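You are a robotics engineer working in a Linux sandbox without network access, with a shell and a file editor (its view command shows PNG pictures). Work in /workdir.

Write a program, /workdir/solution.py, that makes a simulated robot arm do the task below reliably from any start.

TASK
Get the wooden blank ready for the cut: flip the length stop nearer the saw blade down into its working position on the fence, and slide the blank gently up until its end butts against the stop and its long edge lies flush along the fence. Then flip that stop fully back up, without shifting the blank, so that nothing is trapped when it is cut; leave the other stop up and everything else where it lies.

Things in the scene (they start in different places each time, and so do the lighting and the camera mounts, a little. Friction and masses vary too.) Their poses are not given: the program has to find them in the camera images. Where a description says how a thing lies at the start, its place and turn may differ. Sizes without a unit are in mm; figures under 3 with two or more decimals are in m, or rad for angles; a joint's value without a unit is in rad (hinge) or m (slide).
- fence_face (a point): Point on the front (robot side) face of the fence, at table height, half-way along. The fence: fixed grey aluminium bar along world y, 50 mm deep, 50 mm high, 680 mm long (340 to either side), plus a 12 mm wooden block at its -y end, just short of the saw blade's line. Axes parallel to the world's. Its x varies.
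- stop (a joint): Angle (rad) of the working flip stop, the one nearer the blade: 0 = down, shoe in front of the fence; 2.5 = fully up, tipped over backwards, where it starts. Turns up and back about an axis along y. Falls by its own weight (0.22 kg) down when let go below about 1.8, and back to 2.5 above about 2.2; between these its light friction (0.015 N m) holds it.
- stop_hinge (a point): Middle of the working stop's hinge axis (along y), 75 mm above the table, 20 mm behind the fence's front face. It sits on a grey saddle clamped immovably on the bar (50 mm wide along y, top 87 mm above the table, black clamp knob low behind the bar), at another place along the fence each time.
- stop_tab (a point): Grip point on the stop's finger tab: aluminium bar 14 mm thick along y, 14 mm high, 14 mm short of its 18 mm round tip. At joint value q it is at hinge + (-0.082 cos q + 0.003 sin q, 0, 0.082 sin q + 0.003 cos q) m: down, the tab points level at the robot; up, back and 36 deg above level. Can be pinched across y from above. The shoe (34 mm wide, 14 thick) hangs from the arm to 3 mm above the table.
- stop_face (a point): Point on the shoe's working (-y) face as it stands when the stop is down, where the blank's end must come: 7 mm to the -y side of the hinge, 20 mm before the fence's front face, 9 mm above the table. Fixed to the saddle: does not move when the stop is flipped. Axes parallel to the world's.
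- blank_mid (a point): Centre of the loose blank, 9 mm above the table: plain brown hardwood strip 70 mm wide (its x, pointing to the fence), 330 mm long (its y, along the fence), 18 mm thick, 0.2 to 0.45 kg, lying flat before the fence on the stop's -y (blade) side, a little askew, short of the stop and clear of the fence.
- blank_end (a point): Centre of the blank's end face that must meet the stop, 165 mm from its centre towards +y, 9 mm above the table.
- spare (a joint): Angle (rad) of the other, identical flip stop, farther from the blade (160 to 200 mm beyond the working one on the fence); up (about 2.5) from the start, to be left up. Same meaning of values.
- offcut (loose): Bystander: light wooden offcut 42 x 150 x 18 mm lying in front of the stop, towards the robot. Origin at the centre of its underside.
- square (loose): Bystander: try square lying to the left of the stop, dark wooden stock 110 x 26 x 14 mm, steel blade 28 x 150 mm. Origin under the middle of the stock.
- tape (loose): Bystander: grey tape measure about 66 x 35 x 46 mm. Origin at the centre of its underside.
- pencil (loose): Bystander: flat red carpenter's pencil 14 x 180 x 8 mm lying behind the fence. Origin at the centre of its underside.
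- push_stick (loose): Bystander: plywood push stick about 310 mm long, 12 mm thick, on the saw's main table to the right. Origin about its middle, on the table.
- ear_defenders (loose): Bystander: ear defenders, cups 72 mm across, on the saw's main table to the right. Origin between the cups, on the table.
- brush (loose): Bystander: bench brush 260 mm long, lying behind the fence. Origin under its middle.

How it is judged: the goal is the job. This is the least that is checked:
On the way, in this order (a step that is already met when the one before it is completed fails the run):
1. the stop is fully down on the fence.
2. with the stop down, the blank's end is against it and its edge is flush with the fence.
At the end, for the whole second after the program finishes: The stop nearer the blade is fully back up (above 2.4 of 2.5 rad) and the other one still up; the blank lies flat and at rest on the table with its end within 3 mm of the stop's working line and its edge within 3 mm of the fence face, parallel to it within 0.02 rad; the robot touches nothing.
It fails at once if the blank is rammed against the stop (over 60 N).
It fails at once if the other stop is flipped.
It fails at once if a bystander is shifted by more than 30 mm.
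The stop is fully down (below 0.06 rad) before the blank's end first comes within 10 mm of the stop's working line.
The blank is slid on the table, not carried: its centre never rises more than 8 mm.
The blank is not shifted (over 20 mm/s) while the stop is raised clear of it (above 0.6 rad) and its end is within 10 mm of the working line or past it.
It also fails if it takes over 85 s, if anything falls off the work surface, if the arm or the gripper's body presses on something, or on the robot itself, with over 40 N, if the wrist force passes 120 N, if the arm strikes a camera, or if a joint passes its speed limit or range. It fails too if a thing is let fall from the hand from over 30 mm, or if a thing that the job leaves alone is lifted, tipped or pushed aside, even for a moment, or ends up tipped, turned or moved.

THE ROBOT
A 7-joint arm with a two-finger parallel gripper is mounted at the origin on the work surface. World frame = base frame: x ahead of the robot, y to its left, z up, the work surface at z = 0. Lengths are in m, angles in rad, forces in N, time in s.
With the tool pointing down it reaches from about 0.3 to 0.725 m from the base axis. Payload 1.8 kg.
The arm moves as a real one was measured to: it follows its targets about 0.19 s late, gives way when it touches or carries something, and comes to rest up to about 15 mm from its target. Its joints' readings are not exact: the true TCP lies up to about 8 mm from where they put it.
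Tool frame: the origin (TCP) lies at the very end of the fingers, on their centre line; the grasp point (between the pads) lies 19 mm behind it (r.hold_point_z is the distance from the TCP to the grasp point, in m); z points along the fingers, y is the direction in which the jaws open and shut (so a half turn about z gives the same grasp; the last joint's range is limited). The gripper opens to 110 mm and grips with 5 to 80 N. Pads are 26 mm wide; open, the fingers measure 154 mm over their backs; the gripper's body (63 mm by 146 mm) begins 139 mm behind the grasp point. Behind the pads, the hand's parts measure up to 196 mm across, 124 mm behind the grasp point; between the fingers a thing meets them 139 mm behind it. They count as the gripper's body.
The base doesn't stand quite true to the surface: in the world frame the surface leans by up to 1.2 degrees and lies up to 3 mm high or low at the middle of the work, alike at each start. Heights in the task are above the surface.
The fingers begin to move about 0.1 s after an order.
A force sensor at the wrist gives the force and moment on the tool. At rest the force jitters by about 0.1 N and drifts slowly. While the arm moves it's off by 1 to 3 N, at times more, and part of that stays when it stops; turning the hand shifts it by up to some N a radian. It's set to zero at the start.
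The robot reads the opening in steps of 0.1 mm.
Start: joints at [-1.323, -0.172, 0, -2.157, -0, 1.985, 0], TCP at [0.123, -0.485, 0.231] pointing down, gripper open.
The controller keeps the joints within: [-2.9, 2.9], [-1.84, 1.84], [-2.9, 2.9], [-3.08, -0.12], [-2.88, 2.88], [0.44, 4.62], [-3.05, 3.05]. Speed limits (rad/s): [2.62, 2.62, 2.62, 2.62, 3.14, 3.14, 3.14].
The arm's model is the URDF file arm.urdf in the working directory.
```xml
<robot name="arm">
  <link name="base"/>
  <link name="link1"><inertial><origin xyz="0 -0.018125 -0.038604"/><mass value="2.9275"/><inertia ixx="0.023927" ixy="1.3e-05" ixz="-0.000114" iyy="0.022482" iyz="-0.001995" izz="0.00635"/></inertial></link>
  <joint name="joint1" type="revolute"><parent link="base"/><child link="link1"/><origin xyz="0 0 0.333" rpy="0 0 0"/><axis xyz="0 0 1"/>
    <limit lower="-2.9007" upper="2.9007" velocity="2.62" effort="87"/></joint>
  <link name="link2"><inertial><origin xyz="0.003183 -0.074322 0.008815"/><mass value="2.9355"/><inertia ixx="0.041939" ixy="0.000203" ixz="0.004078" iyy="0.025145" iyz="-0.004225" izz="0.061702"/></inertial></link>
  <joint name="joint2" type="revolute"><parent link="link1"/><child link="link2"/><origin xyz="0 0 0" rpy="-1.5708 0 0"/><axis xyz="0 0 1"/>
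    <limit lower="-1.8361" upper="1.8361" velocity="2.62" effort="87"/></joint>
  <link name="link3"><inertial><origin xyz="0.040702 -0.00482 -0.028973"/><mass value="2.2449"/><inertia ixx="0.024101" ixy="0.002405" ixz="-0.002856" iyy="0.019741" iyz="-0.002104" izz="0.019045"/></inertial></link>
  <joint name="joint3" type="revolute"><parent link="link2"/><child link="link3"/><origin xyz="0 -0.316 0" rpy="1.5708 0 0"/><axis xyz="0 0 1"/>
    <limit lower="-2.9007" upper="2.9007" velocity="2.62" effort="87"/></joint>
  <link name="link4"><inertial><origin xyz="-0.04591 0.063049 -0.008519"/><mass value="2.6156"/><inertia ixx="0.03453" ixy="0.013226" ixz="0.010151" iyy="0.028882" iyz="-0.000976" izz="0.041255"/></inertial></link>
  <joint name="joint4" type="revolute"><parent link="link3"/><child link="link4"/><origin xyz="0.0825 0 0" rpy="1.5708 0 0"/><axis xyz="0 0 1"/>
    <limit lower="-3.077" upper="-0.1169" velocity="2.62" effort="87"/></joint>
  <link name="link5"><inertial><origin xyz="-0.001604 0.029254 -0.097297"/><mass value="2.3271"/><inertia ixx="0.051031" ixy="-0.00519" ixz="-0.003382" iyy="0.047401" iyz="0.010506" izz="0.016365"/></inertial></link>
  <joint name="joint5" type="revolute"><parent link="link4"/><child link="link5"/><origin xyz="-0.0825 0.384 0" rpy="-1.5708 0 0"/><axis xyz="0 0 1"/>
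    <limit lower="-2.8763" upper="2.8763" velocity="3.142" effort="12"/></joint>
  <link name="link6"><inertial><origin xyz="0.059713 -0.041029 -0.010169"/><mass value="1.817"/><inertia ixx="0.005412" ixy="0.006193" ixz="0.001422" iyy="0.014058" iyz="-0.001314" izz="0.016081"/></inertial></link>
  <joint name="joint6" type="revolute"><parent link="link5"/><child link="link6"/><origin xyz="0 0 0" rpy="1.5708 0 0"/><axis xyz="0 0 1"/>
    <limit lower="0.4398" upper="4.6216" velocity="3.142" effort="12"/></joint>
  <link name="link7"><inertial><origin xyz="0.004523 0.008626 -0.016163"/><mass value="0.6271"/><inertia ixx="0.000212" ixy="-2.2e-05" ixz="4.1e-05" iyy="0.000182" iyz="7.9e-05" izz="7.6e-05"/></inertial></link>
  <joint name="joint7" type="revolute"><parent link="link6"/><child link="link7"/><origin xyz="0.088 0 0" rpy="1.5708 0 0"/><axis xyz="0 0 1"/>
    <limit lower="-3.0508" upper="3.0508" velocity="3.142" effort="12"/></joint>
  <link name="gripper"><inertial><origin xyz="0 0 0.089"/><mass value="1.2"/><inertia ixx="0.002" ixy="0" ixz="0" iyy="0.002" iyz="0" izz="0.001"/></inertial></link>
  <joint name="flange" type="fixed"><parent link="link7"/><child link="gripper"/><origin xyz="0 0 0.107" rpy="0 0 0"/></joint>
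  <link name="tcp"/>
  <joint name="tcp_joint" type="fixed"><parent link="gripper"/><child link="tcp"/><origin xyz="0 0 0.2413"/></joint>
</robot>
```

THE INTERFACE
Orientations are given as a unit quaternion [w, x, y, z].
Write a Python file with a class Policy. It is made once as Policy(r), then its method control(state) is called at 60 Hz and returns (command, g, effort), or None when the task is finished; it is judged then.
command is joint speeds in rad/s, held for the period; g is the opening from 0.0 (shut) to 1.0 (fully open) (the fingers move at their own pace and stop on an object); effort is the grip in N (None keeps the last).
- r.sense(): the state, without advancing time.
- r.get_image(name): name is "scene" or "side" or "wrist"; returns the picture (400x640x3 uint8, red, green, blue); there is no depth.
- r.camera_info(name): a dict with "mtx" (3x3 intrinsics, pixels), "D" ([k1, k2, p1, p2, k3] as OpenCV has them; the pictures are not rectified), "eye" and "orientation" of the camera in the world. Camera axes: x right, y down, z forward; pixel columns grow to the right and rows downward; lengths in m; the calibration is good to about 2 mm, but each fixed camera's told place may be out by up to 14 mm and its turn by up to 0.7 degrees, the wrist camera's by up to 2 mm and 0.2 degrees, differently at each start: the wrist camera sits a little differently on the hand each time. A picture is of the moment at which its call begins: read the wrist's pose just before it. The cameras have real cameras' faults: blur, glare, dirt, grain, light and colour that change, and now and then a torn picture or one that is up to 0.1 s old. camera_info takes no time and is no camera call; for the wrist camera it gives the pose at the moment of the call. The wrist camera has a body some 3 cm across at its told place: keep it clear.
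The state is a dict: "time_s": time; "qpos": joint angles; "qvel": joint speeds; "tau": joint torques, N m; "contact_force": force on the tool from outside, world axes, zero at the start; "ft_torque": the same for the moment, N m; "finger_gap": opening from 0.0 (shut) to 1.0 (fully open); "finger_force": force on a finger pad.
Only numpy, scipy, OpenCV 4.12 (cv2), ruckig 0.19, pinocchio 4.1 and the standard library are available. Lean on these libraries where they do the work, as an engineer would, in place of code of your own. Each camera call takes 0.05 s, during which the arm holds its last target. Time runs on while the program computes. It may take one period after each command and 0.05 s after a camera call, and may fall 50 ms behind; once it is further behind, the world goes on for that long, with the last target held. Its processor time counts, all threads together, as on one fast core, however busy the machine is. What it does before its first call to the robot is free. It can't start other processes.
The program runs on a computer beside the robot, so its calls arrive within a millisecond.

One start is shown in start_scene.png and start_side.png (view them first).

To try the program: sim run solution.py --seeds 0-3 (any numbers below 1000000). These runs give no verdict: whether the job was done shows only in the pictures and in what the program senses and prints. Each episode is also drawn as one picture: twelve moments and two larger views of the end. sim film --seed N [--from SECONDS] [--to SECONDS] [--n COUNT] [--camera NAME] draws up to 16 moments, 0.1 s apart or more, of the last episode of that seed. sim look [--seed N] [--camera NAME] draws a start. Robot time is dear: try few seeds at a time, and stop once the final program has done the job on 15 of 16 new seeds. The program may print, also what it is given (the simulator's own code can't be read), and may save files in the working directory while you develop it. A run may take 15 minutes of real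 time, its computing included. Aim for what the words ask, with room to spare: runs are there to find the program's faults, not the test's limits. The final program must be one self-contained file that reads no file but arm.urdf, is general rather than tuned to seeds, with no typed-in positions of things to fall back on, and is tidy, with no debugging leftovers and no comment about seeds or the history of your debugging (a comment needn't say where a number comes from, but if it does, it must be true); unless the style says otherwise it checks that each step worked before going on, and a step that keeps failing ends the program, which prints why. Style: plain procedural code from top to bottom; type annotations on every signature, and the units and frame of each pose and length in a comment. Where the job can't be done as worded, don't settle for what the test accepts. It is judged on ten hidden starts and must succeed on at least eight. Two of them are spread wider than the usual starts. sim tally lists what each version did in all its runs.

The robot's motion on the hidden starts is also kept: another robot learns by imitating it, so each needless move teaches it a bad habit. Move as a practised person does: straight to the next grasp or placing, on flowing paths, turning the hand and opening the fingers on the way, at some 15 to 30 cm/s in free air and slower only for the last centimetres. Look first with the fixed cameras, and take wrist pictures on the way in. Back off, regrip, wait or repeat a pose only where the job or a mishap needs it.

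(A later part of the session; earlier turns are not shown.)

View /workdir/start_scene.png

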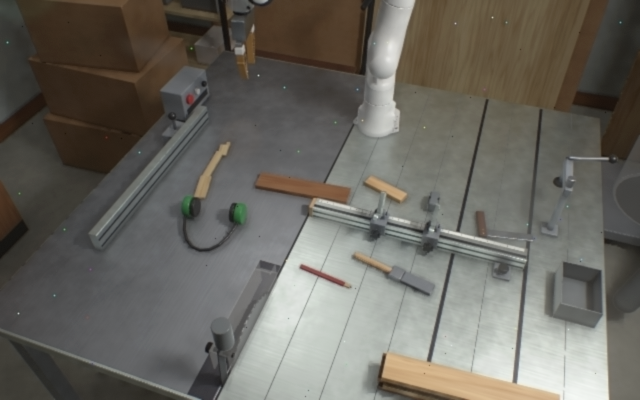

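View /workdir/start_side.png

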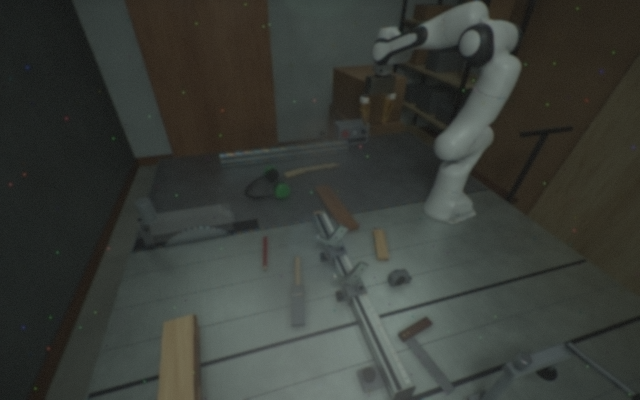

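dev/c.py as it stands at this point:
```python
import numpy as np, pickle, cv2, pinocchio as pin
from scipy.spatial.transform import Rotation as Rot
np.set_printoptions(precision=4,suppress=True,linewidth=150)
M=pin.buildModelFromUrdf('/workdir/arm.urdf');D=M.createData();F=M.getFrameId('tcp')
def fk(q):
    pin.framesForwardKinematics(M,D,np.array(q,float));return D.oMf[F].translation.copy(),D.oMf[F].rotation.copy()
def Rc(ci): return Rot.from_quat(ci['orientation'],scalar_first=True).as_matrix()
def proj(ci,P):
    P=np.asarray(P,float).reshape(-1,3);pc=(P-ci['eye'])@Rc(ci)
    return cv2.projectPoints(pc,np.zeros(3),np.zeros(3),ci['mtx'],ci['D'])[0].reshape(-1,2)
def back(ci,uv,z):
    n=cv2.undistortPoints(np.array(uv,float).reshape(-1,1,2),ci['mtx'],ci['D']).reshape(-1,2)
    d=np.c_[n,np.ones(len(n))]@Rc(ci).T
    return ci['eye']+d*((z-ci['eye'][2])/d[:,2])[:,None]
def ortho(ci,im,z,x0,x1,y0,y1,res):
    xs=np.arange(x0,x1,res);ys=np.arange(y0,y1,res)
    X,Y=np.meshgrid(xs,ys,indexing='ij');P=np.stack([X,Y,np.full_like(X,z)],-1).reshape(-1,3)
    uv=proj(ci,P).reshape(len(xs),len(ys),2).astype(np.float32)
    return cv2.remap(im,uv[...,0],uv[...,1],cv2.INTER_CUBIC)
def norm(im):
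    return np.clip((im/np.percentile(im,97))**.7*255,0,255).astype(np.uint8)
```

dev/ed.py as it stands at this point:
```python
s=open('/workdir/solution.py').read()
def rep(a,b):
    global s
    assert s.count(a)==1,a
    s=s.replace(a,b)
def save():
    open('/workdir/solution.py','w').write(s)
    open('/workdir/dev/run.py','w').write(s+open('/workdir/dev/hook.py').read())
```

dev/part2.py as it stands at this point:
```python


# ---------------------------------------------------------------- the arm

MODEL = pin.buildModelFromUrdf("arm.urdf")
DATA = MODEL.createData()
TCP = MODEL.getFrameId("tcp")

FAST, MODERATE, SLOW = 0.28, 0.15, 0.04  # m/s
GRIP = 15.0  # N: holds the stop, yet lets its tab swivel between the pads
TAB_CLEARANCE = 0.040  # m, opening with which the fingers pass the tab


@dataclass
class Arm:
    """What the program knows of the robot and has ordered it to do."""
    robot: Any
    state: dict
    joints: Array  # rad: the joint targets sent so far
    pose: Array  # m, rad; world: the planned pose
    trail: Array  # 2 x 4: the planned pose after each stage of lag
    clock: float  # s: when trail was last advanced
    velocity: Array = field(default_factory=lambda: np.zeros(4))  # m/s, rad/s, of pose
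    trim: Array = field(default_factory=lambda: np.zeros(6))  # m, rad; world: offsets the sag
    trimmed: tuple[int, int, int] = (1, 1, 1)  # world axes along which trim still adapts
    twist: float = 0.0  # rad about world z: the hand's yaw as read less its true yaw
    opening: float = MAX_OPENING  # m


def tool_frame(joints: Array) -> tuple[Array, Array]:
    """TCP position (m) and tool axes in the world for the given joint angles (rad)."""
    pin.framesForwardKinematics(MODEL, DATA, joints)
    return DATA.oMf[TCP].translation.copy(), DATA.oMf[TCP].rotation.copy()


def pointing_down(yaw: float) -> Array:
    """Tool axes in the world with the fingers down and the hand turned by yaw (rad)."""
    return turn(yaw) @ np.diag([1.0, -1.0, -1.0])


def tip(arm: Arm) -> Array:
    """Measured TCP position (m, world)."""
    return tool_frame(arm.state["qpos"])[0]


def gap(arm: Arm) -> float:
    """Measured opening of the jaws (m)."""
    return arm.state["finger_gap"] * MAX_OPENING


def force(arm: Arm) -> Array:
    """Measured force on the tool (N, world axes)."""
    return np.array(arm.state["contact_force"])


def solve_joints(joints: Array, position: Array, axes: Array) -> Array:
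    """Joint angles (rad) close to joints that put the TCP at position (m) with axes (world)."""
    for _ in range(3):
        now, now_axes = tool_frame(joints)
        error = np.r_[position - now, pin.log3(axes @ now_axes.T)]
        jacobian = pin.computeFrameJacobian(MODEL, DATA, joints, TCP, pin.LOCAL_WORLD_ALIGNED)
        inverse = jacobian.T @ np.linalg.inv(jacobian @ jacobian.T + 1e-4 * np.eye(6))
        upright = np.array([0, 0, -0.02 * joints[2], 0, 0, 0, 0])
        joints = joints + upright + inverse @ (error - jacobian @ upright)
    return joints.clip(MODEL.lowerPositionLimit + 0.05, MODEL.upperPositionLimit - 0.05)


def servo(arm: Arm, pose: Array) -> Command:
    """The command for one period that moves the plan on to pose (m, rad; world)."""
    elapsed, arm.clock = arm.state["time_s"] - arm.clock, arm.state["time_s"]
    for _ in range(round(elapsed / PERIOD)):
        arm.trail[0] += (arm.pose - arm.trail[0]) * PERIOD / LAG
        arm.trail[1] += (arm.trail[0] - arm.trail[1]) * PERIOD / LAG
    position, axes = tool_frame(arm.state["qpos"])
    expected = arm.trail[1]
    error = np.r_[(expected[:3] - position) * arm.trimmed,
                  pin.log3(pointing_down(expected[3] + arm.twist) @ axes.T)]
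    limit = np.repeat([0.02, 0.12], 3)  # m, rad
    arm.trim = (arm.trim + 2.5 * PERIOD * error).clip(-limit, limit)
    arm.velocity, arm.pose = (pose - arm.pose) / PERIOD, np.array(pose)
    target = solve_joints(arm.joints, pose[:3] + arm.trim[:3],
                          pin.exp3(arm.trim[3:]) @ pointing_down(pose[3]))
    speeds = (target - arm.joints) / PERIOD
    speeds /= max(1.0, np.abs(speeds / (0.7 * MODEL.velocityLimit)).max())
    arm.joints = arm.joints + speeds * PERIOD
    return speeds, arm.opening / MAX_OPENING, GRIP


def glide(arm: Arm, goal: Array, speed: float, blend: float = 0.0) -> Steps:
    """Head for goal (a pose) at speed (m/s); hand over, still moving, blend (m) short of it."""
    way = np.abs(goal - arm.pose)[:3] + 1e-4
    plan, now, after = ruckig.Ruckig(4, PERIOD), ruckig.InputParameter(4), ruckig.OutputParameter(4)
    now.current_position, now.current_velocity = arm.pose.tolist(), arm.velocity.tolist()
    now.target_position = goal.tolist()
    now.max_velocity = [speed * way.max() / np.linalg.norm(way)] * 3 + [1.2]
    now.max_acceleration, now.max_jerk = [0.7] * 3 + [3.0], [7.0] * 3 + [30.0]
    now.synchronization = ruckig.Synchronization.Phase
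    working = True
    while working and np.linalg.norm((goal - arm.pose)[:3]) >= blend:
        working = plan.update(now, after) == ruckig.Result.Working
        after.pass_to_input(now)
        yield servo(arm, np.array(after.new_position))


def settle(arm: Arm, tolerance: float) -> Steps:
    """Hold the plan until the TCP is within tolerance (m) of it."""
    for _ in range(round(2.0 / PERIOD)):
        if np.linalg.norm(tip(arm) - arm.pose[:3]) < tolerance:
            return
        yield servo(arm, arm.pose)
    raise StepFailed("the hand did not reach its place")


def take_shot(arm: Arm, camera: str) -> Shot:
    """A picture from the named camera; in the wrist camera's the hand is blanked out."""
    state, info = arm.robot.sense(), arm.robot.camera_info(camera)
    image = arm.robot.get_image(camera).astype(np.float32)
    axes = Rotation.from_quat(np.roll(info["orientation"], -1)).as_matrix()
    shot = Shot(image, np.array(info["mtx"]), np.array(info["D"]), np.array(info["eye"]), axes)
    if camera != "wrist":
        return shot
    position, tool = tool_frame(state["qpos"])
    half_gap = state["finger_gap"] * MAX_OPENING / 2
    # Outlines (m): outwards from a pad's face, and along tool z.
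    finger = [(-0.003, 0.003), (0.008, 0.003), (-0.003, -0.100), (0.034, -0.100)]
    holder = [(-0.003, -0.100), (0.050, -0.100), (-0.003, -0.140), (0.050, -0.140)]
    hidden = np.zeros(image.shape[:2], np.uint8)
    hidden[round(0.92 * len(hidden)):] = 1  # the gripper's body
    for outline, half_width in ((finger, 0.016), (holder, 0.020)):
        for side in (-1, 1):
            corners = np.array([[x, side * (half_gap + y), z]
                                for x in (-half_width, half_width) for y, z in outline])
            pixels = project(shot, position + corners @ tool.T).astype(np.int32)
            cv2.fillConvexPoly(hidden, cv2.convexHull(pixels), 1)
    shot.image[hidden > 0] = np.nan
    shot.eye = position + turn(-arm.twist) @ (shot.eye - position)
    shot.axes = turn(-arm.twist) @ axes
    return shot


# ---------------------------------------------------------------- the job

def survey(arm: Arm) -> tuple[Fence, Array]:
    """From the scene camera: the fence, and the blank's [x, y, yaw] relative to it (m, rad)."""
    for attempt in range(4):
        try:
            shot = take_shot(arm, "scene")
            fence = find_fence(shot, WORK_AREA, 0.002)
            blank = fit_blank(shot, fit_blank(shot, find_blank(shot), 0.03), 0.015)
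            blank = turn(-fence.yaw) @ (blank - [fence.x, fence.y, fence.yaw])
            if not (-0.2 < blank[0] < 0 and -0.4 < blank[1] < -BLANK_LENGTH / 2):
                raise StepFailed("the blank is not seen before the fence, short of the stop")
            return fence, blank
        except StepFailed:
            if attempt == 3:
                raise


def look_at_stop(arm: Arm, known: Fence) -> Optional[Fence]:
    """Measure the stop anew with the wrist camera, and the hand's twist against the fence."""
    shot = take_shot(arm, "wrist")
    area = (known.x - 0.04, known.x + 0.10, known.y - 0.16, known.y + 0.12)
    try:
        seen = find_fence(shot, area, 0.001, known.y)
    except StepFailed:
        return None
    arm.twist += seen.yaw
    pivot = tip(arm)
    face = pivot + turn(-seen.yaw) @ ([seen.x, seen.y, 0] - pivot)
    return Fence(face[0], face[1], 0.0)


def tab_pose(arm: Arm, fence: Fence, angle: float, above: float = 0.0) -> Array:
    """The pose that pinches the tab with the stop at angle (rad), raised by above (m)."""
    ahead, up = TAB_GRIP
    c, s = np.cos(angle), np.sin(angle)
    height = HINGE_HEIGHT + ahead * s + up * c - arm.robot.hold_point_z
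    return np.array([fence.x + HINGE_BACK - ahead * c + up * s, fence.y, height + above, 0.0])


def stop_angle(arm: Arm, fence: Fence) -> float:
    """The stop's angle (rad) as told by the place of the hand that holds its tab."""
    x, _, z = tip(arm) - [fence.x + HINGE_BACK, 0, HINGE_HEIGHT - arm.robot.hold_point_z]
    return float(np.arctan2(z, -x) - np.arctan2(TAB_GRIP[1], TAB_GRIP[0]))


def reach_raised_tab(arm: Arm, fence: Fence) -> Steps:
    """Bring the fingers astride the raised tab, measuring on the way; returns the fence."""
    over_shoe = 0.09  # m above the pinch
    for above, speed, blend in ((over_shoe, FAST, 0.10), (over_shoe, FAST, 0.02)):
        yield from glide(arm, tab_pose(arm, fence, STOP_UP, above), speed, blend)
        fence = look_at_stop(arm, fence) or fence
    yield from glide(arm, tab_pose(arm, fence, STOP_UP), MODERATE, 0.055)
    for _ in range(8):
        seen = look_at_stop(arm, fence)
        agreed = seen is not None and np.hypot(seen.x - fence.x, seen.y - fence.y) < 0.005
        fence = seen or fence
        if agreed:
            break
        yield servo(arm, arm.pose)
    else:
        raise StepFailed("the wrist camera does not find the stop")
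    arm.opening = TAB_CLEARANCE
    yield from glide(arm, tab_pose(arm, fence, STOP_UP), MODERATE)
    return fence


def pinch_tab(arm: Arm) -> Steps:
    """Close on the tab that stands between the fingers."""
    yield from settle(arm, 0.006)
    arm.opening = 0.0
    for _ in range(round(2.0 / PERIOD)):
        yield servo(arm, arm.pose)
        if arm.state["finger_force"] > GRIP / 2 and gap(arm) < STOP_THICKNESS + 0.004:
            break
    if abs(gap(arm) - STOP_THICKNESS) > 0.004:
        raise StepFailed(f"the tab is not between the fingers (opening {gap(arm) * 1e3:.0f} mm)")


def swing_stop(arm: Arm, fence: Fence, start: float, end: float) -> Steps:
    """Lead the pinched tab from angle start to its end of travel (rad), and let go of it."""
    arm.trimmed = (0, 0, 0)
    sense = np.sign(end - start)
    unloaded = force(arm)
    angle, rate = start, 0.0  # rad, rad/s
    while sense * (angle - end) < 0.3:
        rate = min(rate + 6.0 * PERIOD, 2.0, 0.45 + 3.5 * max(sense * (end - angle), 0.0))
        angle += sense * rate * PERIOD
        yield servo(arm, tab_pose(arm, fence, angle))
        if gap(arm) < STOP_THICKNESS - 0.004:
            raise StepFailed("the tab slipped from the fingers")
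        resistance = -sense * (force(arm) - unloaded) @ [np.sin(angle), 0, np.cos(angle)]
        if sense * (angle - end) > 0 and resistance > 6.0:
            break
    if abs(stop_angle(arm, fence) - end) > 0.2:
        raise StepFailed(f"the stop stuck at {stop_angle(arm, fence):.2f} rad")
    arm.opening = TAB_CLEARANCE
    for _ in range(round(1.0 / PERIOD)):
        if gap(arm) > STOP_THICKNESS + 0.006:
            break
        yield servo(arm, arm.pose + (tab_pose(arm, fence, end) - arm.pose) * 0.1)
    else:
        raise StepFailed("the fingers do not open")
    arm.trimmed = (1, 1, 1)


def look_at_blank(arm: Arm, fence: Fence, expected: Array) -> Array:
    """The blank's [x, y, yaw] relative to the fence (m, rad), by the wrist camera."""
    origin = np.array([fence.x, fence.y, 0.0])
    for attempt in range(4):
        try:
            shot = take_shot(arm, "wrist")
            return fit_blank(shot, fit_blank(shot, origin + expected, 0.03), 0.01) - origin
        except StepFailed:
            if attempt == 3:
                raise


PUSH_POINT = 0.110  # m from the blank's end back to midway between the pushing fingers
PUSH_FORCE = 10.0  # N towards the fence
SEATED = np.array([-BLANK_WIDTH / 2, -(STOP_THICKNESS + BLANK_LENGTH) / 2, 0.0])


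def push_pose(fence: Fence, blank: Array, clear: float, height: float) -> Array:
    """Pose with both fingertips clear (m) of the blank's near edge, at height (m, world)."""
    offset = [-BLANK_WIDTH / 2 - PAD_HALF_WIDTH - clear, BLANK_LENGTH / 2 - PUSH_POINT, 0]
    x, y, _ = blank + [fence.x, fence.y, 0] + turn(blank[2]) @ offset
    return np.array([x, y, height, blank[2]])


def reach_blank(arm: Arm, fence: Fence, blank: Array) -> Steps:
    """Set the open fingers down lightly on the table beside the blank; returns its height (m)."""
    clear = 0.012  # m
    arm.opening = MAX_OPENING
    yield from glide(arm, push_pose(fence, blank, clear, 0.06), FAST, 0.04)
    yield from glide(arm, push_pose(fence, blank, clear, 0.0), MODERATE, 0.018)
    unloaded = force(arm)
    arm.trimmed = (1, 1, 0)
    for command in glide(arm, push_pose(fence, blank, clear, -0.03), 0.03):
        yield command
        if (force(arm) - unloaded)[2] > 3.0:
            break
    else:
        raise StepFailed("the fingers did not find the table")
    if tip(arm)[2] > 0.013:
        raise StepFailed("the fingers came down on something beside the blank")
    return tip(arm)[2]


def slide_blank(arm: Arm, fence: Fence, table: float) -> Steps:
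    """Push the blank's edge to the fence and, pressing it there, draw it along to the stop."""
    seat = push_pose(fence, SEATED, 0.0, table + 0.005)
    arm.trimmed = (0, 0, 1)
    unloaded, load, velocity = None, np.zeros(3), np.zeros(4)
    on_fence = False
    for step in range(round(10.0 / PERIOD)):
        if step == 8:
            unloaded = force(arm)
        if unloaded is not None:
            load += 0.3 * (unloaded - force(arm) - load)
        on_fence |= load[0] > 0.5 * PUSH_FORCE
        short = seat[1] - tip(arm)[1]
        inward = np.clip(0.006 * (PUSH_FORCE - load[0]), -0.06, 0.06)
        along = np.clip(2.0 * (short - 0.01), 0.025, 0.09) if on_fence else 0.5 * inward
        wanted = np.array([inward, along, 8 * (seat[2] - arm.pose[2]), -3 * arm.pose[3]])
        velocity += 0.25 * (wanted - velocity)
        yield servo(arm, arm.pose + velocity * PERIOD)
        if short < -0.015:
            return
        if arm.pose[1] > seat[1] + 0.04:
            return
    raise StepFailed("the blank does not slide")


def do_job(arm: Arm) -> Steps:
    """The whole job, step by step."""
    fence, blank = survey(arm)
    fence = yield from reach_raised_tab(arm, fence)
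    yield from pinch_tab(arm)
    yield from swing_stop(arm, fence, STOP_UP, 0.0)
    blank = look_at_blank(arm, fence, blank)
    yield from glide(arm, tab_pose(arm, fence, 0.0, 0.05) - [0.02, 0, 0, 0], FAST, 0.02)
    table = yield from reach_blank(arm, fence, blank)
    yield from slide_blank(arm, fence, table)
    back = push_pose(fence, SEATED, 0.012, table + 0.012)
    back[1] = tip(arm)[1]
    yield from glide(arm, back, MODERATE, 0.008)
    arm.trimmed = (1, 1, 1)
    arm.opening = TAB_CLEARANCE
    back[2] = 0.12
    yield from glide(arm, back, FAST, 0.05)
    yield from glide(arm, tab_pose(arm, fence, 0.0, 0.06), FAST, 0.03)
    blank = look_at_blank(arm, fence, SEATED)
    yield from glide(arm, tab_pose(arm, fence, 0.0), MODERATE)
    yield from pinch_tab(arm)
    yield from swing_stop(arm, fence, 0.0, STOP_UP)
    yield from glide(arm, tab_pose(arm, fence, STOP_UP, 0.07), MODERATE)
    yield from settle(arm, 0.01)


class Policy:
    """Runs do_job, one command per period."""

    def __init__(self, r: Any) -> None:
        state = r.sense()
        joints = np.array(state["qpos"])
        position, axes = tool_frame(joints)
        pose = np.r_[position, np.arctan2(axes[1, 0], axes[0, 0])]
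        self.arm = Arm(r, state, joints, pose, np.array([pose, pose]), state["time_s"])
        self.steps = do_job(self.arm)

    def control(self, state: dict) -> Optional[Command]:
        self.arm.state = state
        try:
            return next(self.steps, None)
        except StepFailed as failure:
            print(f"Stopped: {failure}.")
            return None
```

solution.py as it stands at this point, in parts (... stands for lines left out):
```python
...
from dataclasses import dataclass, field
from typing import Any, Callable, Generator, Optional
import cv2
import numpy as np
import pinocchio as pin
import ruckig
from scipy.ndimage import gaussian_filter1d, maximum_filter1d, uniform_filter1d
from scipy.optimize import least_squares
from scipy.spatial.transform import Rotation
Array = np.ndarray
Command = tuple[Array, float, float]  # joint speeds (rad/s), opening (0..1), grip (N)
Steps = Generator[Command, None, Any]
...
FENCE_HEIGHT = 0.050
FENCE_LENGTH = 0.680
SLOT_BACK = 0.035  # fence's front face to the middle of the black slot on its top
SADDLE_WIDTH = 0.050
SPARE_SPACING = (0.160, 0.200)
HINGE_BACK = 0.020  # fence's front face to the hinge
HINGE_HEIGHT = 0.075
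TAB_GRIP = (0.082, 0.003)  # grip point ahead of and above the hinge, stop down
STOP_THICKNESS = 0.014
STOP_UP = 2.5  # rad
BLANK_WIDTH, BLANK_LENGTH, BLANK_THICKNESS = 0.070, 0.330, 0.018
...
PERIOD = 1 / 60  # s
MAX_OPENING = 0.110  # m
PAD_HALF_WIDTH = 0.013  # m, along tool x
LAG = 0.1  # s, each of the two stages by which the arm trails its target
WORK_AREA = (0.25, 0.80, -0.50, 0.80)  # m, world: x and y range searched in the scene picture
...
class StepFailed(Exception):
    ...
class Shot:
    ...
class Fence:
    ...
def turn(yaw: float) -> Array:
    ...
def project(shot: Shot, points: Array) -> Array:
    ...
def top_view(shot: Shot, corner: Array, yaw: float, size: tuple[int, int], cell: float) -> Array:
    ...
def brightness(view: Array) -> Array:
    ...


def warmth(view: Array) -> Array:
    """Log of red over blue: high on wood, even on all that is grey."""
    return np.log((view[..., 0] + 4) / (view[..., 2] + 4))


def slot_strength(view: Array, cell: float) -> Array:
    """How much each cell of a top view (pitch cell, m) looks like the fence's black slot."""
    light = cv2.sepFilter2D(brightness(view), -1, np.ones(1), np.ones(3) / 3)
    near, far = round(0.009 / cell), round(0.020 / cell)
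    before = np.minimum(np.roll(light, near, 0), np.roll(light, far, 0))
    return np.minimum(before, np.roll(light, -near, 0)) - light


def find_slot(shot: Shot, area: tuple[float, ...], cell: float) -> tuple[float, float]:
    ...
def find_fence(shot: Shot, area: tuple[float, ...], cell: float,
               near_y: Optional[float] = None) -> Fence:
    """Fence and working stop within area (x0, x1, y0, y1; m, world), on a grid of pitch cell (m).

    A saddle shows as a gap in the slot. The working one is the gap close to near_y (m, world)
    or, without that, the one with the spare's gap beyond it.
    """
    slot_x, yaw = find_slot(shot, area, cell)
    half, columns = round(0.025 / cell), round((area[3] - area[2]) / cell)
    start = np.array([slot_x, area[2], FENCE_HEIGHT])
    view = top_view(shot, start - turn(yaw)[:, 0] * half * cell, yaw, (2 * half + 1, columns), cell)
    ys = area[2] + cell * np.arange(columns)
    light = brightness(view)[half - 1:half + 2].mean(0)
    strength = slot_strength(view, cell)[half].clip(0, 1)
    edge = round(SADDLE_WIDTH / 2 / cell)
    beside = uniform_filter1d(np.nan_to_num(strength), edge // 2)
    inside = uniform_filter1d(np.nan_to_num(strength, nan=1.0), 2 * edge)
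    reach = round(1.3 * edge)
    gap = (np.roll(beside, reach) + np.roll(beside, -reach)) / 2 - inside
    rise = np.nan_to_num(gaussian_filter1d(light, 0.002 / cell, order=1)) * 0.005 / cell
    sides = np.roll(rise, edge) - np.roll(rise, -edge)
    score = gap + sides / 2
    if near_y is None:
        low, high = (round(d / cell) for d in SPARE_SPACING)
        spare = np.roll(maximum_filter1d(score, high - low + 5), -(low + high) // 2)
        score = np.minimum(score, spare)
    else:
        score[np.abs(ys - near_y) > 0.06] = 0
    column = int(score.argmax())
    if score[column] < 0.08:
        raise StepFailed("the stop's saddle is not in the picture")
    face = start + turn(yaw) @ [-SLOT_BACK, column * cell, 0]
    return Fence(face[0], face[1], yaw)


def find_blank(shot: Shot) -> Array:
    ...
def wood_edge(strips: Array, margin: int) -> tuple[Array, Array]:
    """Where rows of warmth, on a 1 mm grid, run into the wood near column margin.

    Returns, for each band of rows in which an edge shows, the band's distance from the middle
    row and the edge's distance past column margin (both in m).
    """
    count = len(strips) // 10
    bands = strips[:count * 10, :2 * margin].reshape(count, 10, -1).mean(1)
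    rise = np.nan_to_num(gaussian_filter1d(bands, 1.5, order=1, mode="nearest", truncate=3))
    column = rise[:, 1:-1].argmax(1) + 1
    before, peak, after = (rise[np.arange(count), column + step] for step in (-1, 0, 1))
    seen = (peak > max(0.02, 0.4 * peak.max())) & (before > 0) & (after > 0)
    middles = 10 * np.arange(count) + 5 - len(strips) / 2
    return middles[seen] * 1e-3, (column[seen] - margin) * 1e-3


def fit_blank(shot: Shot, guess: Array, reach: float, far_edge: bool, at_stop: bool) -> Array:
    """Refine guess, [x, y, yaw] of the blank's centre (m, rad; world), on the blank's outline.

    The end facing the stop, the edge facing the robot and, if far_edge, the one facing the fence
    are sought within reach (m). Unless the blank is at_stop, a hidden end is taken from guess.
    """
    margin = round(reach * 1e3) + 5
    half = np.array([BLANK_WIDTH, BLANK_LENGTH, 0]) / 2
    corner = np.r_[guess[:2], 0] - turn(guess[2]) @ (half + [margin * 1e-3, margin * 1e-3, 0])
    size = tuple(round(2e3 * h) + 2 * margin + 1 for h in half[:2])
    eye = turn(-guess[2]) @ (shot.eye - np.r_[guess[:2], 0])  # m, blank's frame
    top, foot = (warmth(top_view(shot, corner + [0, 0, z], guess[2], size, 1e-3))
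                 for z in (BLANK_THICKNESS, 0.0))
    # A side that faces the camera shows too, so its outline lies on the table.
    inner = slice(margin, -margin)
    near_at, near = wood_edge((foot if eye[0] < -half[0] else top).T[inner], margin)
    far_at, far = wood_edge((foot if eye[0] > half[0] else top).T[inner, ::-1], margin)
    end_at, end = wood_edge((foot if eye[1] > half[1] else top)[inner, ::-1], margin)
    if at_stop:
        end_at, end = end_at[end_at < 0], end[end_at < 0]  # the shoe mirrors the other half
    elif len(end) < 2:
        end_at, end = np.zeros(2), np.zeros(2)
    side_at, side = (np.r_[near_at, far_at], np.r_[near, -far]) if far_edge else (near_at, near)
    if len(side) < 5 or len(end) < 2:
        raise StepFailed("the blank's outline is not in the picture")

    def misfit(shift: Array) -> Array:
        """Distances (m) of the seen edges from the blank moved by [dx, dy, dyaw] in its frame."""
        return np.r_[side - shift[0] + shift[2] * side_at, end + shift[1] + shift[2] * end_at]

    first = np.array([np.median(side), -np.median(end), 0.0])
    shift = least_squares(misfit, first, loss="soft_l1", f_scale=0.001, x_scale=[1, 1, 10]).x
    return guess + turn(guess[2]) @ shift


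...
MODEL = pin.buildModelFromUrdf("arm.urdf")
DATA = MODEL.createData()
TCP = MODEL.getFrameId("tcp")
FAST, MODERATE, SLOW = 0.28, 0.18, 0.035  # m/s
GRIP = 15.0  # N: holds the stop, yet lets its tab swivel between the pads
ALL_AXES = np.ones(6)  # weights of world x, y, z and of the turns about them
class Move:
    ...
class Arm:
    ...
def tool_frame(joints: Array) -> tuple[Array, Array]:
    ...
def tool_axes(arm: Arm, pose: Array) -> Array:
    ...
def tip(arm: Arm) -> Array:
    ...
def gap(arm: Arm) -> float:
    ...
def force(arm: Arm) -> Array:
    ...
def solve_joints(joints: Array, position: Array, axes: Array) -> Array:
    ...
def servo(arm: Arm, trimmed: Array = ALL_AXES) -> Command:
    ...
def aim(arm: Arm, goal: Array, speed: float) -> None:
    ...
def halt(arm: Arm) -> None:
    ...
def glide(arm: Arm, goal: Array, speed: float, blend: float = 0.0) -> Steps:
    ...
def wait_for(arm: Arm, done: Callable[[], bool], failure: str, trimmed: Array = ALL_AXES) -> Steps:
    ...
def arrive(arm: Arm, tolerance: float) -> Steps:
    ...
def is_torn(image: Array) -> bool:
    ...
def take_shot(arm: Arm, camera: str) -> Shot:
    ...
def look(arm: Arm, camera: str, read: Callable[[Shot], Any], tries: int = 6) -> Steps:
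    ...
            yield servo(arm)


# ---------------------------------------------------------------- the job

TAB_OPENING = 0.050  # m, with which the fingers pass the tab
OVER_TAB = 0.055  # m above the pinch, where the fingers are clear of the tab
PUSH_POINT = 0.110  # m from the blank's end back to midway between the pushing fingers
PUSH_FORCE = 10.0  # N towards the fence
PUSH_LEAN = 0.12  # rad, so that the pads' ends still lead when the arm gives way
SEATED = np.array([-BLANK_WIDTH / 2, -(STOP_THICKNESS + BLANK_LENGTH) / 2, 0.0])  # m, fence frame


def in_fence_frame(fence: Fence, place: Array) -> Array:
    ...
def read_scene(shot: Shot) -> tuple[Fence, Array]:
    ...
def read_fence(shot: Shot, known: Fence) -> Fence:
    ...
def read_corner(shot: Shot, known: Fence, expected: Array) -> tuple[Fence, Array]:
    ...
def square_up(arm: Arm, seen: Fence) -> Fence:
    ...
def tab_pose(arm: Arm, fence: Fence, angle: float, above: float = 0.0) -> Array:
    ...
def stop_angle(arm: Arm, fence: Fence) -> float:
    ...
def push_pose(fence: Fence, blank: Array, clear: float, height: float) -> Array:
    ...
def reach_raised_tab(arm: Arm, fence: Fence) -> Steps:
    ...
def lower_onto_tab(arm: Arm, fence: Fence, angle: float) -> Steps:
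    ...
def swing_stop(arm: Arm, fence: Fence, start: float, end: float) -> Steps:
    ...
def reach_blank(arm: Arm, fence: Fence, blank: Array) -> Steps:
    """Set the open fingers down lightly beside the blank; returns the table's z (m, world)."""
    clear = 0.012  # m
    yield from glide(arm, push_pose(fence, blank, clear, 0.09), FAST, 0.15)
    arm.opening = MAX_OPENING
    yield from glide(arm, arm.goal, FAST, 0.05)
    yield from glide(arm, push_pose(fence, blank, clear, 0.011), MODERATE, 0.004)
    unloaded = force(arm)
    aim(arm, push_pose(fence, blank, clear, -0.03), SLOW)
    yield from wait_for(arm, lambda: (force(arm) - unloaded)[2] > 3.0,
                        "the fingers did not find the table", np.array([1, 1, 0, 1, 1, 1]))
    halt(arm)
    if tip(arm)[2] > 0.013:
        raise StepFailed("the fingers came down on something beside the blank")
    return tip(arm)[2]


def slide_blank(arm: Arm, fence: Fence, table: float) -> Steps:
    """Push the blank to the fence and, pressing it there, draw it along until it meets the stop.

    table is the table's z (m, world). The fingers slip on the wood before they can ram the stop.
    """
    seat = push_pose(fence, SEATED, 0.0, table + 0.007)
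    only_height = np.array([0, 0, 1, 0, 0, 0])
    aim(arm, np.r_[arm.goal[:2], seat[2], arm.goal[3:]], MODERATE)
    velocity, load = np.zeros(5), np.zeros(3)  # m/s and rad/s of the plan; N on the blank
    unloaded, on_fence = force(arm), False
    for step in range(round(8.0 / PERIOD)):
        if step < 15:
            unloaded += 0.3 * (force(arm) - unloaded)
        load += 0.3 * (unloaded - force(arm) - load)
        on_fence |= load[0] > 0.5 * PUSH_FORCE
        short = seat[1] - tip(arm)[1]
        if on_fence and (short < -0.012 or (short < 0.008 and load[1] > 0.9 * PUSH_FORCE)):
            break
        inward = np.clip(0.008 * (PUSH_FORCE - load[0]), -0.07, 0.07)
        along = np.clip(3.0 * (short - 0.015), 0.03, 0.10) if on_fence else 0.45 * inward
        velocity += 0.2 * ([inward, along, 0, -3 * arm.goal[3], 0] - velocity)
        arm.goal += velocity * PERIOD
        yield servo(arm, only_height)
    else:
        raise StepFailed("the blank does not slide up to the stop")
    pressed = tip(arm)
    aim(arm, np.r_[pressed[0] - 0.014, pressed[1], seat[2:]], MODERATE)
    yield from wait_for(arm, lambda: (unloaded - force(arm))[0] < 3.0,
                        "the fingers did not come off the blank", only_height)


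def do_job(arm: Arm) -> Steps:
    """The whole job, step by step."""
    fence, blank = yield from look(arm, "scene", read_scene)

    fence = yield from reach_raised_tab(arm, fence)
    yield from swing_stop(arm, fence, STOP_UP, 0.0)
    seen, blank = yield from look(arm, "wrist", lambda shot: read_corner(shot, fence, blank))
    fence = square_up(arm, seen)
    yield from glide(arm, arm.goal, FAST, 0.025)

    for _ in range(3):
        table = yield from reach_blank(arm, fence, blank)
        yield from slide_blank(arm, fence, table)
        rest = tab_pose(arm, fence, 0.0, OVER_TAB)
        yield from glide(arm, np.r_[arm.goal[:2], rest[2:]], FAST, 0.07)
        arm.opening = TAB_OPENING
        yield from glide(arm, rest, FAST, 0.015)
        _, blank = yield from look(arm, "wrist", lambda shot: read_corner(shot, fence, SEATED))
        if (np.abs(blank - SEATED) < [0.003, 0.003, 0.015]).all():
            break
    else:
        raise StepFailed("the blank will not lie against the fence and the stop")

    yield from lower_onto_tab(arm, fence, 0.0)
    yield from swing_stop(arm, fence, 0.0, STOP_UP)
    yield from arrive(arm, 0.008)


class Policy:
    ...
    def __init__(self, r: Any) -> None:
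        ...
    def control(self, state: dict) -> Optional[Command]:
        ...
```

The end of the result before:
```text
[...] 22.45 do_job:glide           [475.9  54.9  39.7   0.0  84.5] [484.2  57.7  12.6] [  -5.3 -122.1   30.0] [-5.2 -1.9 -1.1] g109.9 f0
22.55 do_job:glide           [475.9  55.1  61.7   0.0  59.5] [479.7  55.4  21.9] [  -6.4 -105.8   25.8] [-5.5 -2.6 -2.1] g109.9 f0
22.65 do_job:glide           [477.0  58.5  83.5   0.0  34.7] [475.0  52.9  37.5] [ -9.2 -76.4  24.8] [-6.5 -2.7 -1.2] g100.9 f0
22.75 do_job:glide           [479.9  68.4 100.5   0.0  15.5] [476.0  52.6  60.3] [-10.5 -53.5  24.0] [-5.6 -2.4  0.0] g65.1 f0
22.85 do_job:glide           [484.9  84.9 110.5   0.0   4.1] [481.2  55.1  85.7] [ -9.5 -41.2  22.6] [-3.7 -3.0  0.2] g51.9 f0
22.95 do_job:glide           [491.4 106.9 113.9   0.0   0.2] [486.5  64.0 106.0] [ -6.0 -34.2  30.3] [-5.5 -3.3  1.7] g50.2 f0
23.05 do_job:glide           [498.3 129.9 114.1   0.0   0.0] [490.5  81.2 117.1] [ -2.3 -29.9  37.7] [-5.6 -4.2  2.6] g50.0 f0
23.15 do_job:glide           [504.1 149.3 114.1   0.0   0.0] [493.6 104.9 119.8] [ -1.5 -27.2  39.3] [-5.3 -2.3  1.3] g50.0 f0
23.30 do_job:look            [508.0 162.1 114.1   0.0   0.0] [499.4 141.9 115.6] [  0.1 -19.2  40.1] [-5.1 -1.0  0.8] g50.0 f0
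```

```bash
cd /workdir/dev; cat > z.py <<'E'
import sys,pickle,os
os.chdir('/workdir');sys.path.insert(0,'/workdir')
from solution import *
import c
rows=[]
for k in sys.argv[1:]:
    k,n=k.split(':');log,im=pickle.load(open('data/r_%s.pkl'%k,'rb'));i=im[int(n)]
    sh=Shot(i[3].astype(np.float32),*i[4:]);F=read_scene(Shot(im[0][3].astype(np.float32),*im[0][4:]))[0]
    F=read_fence(sh,F);F,b=read_corner(sh,F,SEATED);print(F,b-SEATED,sh.eye)
    v=[]
    for z in (.018,.05):
        t=top_view(sh,np.array([F.x,F.y,z])+turn(F.yaw)@[-.09,-.09,0],F.yaw,(600,540),.00025)
        t=c.norm(np.nan_to_num(t)).copy()
        for y in((-.007,) if z<.02 else (-.025,.025)): u=int((y+.09)/.00025);t[::4,u]=(255,0,0)
        for x in((0,-.07) if z<.02 else (0,.035)): u=int((x+.09)/.00025);t[u,::4]=(255,0,0)
        v.append(t)
    rows.append(np.hstack(v))
cv2.imwrite('/tmp/m.png',np.vstack(rows)[...,::-1])
E
python3 z.py 16267:4 16267:6
```

View /tmp/m.png

```text
Fence(x=np.float64(0.5727553560589055), y=np.float64(0.1715720411130263), yaw=-0.0011863122348427868) [-0.0015 -0.0045  0.0079] [0.5566 0.1368 0.3431]
Fence(x=np.float64(0.5729975356800195), y=np.float64(0.1705435278318561), yaw=-0.0007874145309104201) [-0.0019 -0.0049  0.0058] [0.5639 0.1626 0.3369]
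```

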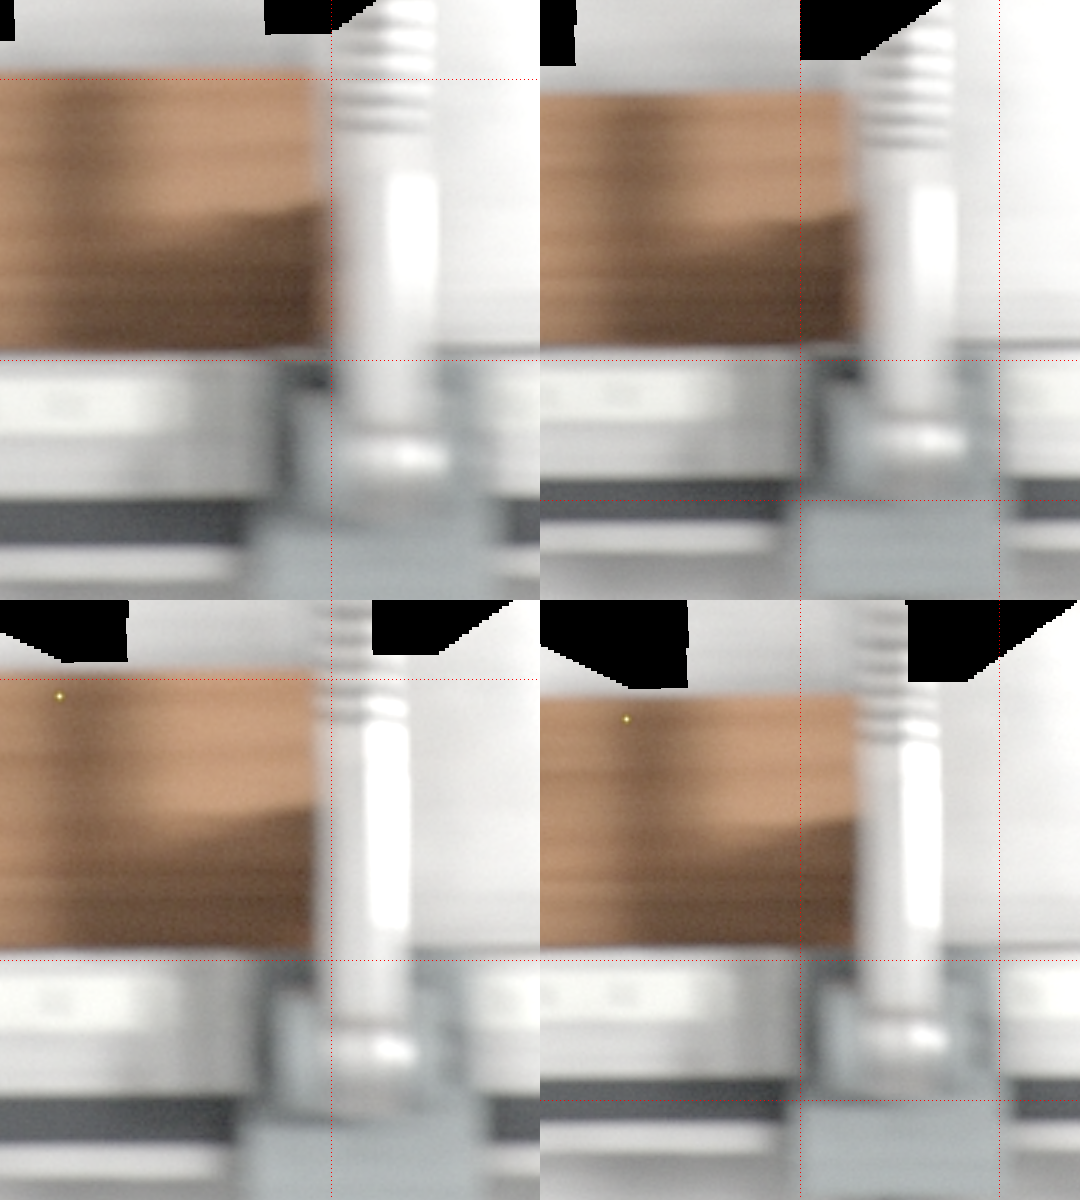

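```bash
cd /workdir/dev; python3 - <<'E'
from ed import *
rep('''def slot_strength(''','''def step_middle(values: Array, near: int, reach: int) -> float:
    """Index at which values rise within reach cells of near; blur does not shift it."""
    first = max(near - reach, 0)
    rise = np.nan_to_num(np.diff(values[first:near + reach + 1]))
    weight = (rise - 0.25 * rise.max()).clip(0)
    return first + 0.5 + weight @ np.arange(len(rise)) / weight.sum() if weight.any() else near


def slot_strength(''')
rep('''    face = start + turn(yaw) @ [-SLOT_BACK, column * cell, 0]
''','''    # The saddle stands proud of the fence: only a side that the camera faces is seen true.
    along_slot = view[half - 2:half + 3].mean((0, 2))
    by_low = step_middle(along_slot, column - edge, edge // 3) + edge
    by_high = step_middle(-along_slot, column + edge, edge // 3) - edge
    aside = np.clip((shot.eye[1] - ys[column]) / SADDLE_WIDTH, -0.5, 0.5)
    middle = (0.5 - aside) * by_low + (0.5 + aside) * by_high
    face = start + turn(yaw) @ [-SLOT_BACK, middle * cell, 0]
''')
rep('''"""Where rows of warmth, on a 1 mm grid, run into the wood near column margin.''','''"""Where the rows of a top view on a 1 mm grid run into the wood near column margin.''')
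rep('''.reshape(count, 10, -1).mean(1)
    rise = np.nan_to_num(gaussian_filter1d(bands, 1.5, order=1, mode="nearest", truncate=3))
''','''.reshape(count, 10, -1, 3).mean(1)
    rise = np.nan_to_num(gaussian_filter1d(warmth(bands), 1.5, order=1, mode="nearest", truncate=3))
''')
rep('''    return middles[seen] * 1e-3, (column[seen] - margin) * 1e-3
''','''    edges = []
    for band, near in zip(bands[seen], column[seen]):
        red, _, blue = band.T
        grey = np.nanmin((red / (blue + 1))[max(near - 6, 0):near])
        edges.append(step_middle(red - grey * blue, near, 6))
    return middles[seen] * 1e-3, (np.array(edges) - margin) * 1e-3
''')
rep('''(warmth(top_view(shot, corner + [0, 0, z], guess[2], size, 1e-3))
                 for z in (BLANK_THICKNESS, 0.0))''','''(top_view(shot, corner + [0, 0, z], guess[2], size, 1e-3)
                 for z in (BLANK_THICKNESS, 0.0))''')
rep("else top).T[inner], margin)","else top).swapaxes(0, 1)[inner], margin)")
rep("else top).T[inner, ::-1], margin)","else top).swapaxes(0, 1)[inner, ::-1], margin)")
rep("PUSH_POINT = 0.110","PUSH_POINT = 0.120")
rep("def slide_blank(arm: Arm, fence: Fence, table: float)","def slide_blank(arm: Arm, fence: Fence, table: float, unloaded: Array)")
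rep('''    unloaded, on_fence = force(arm), False
''','''    on_fence = False
''')
rep('''        if step < 15:
            unloaded += 0.3 * (force(arm) - unloaded)
''','')
rep("    return tip(arm)[2]\n","    return tip(arm)[2], unloaded\n")
rep("table = yield from reach_blank","table, unloaded = yield from reach_blank")
rep("slide_blank(arm, fence, table)\n","slide_blank(arm, fence, table, unloaded)\n        print('table',table)\n        take_shot(arm,'wrist')\n")
rep("only_height = np.array([0, 0, 1, 0, 0, 0])","only_height = np.zeros(6)")
rep("table + 0.007","table + 0.009")
rep("(force(arm) - unloaded)[2] > 3.0","(force(arm) - unloaded)[2] > 2.5")
rep("        yield from glide(arm, rest, FAST, 0.015)","        yield from glide(arm, rest, FAST, 0.025)")
rep("[0.003, 0.003, 0.015]","[0.005, 0.005, 0.015]")
save()
E
python3 z.py 16267:4 16267:5 16267:6; cd ..; sim run dev/run.py --seeds 1-4
```

```text
Fence(x=np.float64(0.5727486671434975), y=np.float64(0.1694549109431315), yaw=-0.0010716065742848344) [-0.0018 -0.001   0.0053] [0.5566 0.1368 0.3431]
Fence(x=np.float64(0.572788890324887), y=np.float64(0.16947616367295146), yaw=-0.001194745527133616) [-0.0018 -0.0012  0.0056] [0.5571 0.1365 0.3411]
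Fence(x=np.float64(0.5729955302553105), y=np.float64(0.16962860782126807), yaw=-0.0007424411693180161) [-0.0021 -0.0029  0.0053] [0.5639 0.1626 0.3369]
seed 1: ran (14.95 s)
  peaks (forces smoothed over 0.04 s; joint_speed as a share of its limit): {'wrist_N': 18.25, 'joint_speed': 0.33}
  printed:
    0.00 read_scene [array([0.5692, 0.1609, 0.0197]), array([-0.0913, -0.2465, -0.0482])] twist 0.0000
    3.12 read_fence [0.5571 0.1551 0.0309] twist 0.0000
    3.37 read_fence [0.5589 0.1549 0.0004] twist 0.0309
    6.78 read_corner [array([0.5585, 0.1574, 0.0011]), array([-0.0941, -0.2527, -0.0422])] twist 0.0313
    table 0.00011973150081651118
    read_corner FAIL the blank's outline is not in the picture
    read_corner FAIL the blank's outline is not in the picture
    13.25 torn
    read_corner FAIL the blank's outline is not in the picture
    read_corner FAIL the blank's outline is not in the picture
    read_corner FAIL the blank's outline is not in the picture
    Stopped: the blank's outline is not in the picture.
    key 22410
seed 2: ran (24.27 s)
  peaks (forces smoothed over 0.04 s; joint_speed as a share of its limit): {'wrist_N': 17.7, 'joint_speed': 0.38}
  printed:
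    0.00 read_scene [array([0.6116, 0.1794, 0.0201]), array([-0.0739, -0.2577, -0.0145])] twist 0.0000
    3.27 torn
    3.38 read_fence [0.6125 0.1561 0.0251] twist 0.0000
    3.63 read_fence [0.6131 0.1561 0.0057] twist 0.0251
    7.03 read_corner [array([ 0.6127,  0.1581, -0.0021]), array([-0.0753, -0.2645, -0.0047])] twist 0.0307
    table -0.00046609266784741754
    14.03 torn
    14.15 torn
    14.27 read_corner [array([ 0.6136,  0.1579, -0.001 ]), array([-0.0373, -0.1775,  0.0024])] twist 0.0286
    table 0.0005507609807066105
    19.12 read_corner [array([ 0.6132,  0.1584, -0.0005]), array([-0.037 , -0.1732,  0.0003])] twist 0.0286
    key 32958
seed 3: ran (15.13 s, 0.05 s of it while the program computed)
  peaks (forces smoothed over 0.04 s; joint_speed as a share of its limit): {'wrist_N': 19.04, 'joint_speed': 0.35}
  printed:
    0.00 read_scene [array([0.5363, 0.1043, 0.0131]), array([-0.0914, -0.2793, -0.0313])] twist 0.0000
    2.93 torn
    3.05 read_fence [0.5301 0.0997 0.0251] twist 0.0000
    3.30 read_fence [0.5309 0.1011 0.0087] twist 0.0251
    6.77 read_corner [array([ 0.5311,  0.1041, -0.0038]), array([-0.0914, -0.2766, -0.0126])] twist 0.0338
    table -0.001471644956381024
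    read_corner FAIL the blank's outline is not in the picture
    read_corner FAIL the blank's outline is not in the picture
    13.43 torn
    13.55 torn
    read_corner FAIL the blank's outline is not in the picture
    read_corner FAIL the blank's outline is not in the picture
    Stopped: the blank's outline is not in the picture.
    key 34789
seed 4: ran (23.87 s)
  peaks (forces smoothed over 0.04 s; joint_speed as a share of its limit): {'wrist_N': 17.66, 'joint_speed': 0.32}
  printed:
    0.00 read_scene [array([0.5435, 0.2272, 0.0166]), array([-0.082 , -0.2443, -0.0431])] twist 0.0000
    3.25 read_fence [0.5704 0.2255 0.0323] twist 0.0000
    3.50 read_fence [ 0.5732  0.226  -0.0025] twist 0.0323
    6.87 read_corner [array([0.572 , 0.2287, 0.0021]), array([-0.078 , -0.2387,  0.0046])] twist 0.0299
    table 0.001043275790883258
    12.85 read_corner [array([ 0.5727,  0.2284, -0.0008]), array([-0.0369, -0.2066, -0.0002])] twist 0.0320
    table 0.0012757339511222376
    18.78 torn
    18.90 read_corner [array([ 0.573 ,  0.2278, -0.0018]), array([-0.0369, -0.1719,  0.0004])] twist 0.0320
    key 31522
seed 1 drawn, picture: /workdir/pics/film_14_1.png
seed 2 drawn, picture: /workdir/pics/film_14_2.png
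seed 3 drawn, picture: /workdir/pics/film_14_3.png
seed 4 drawn, picture: /workdir/pics/film_14_4.png
4 run
```

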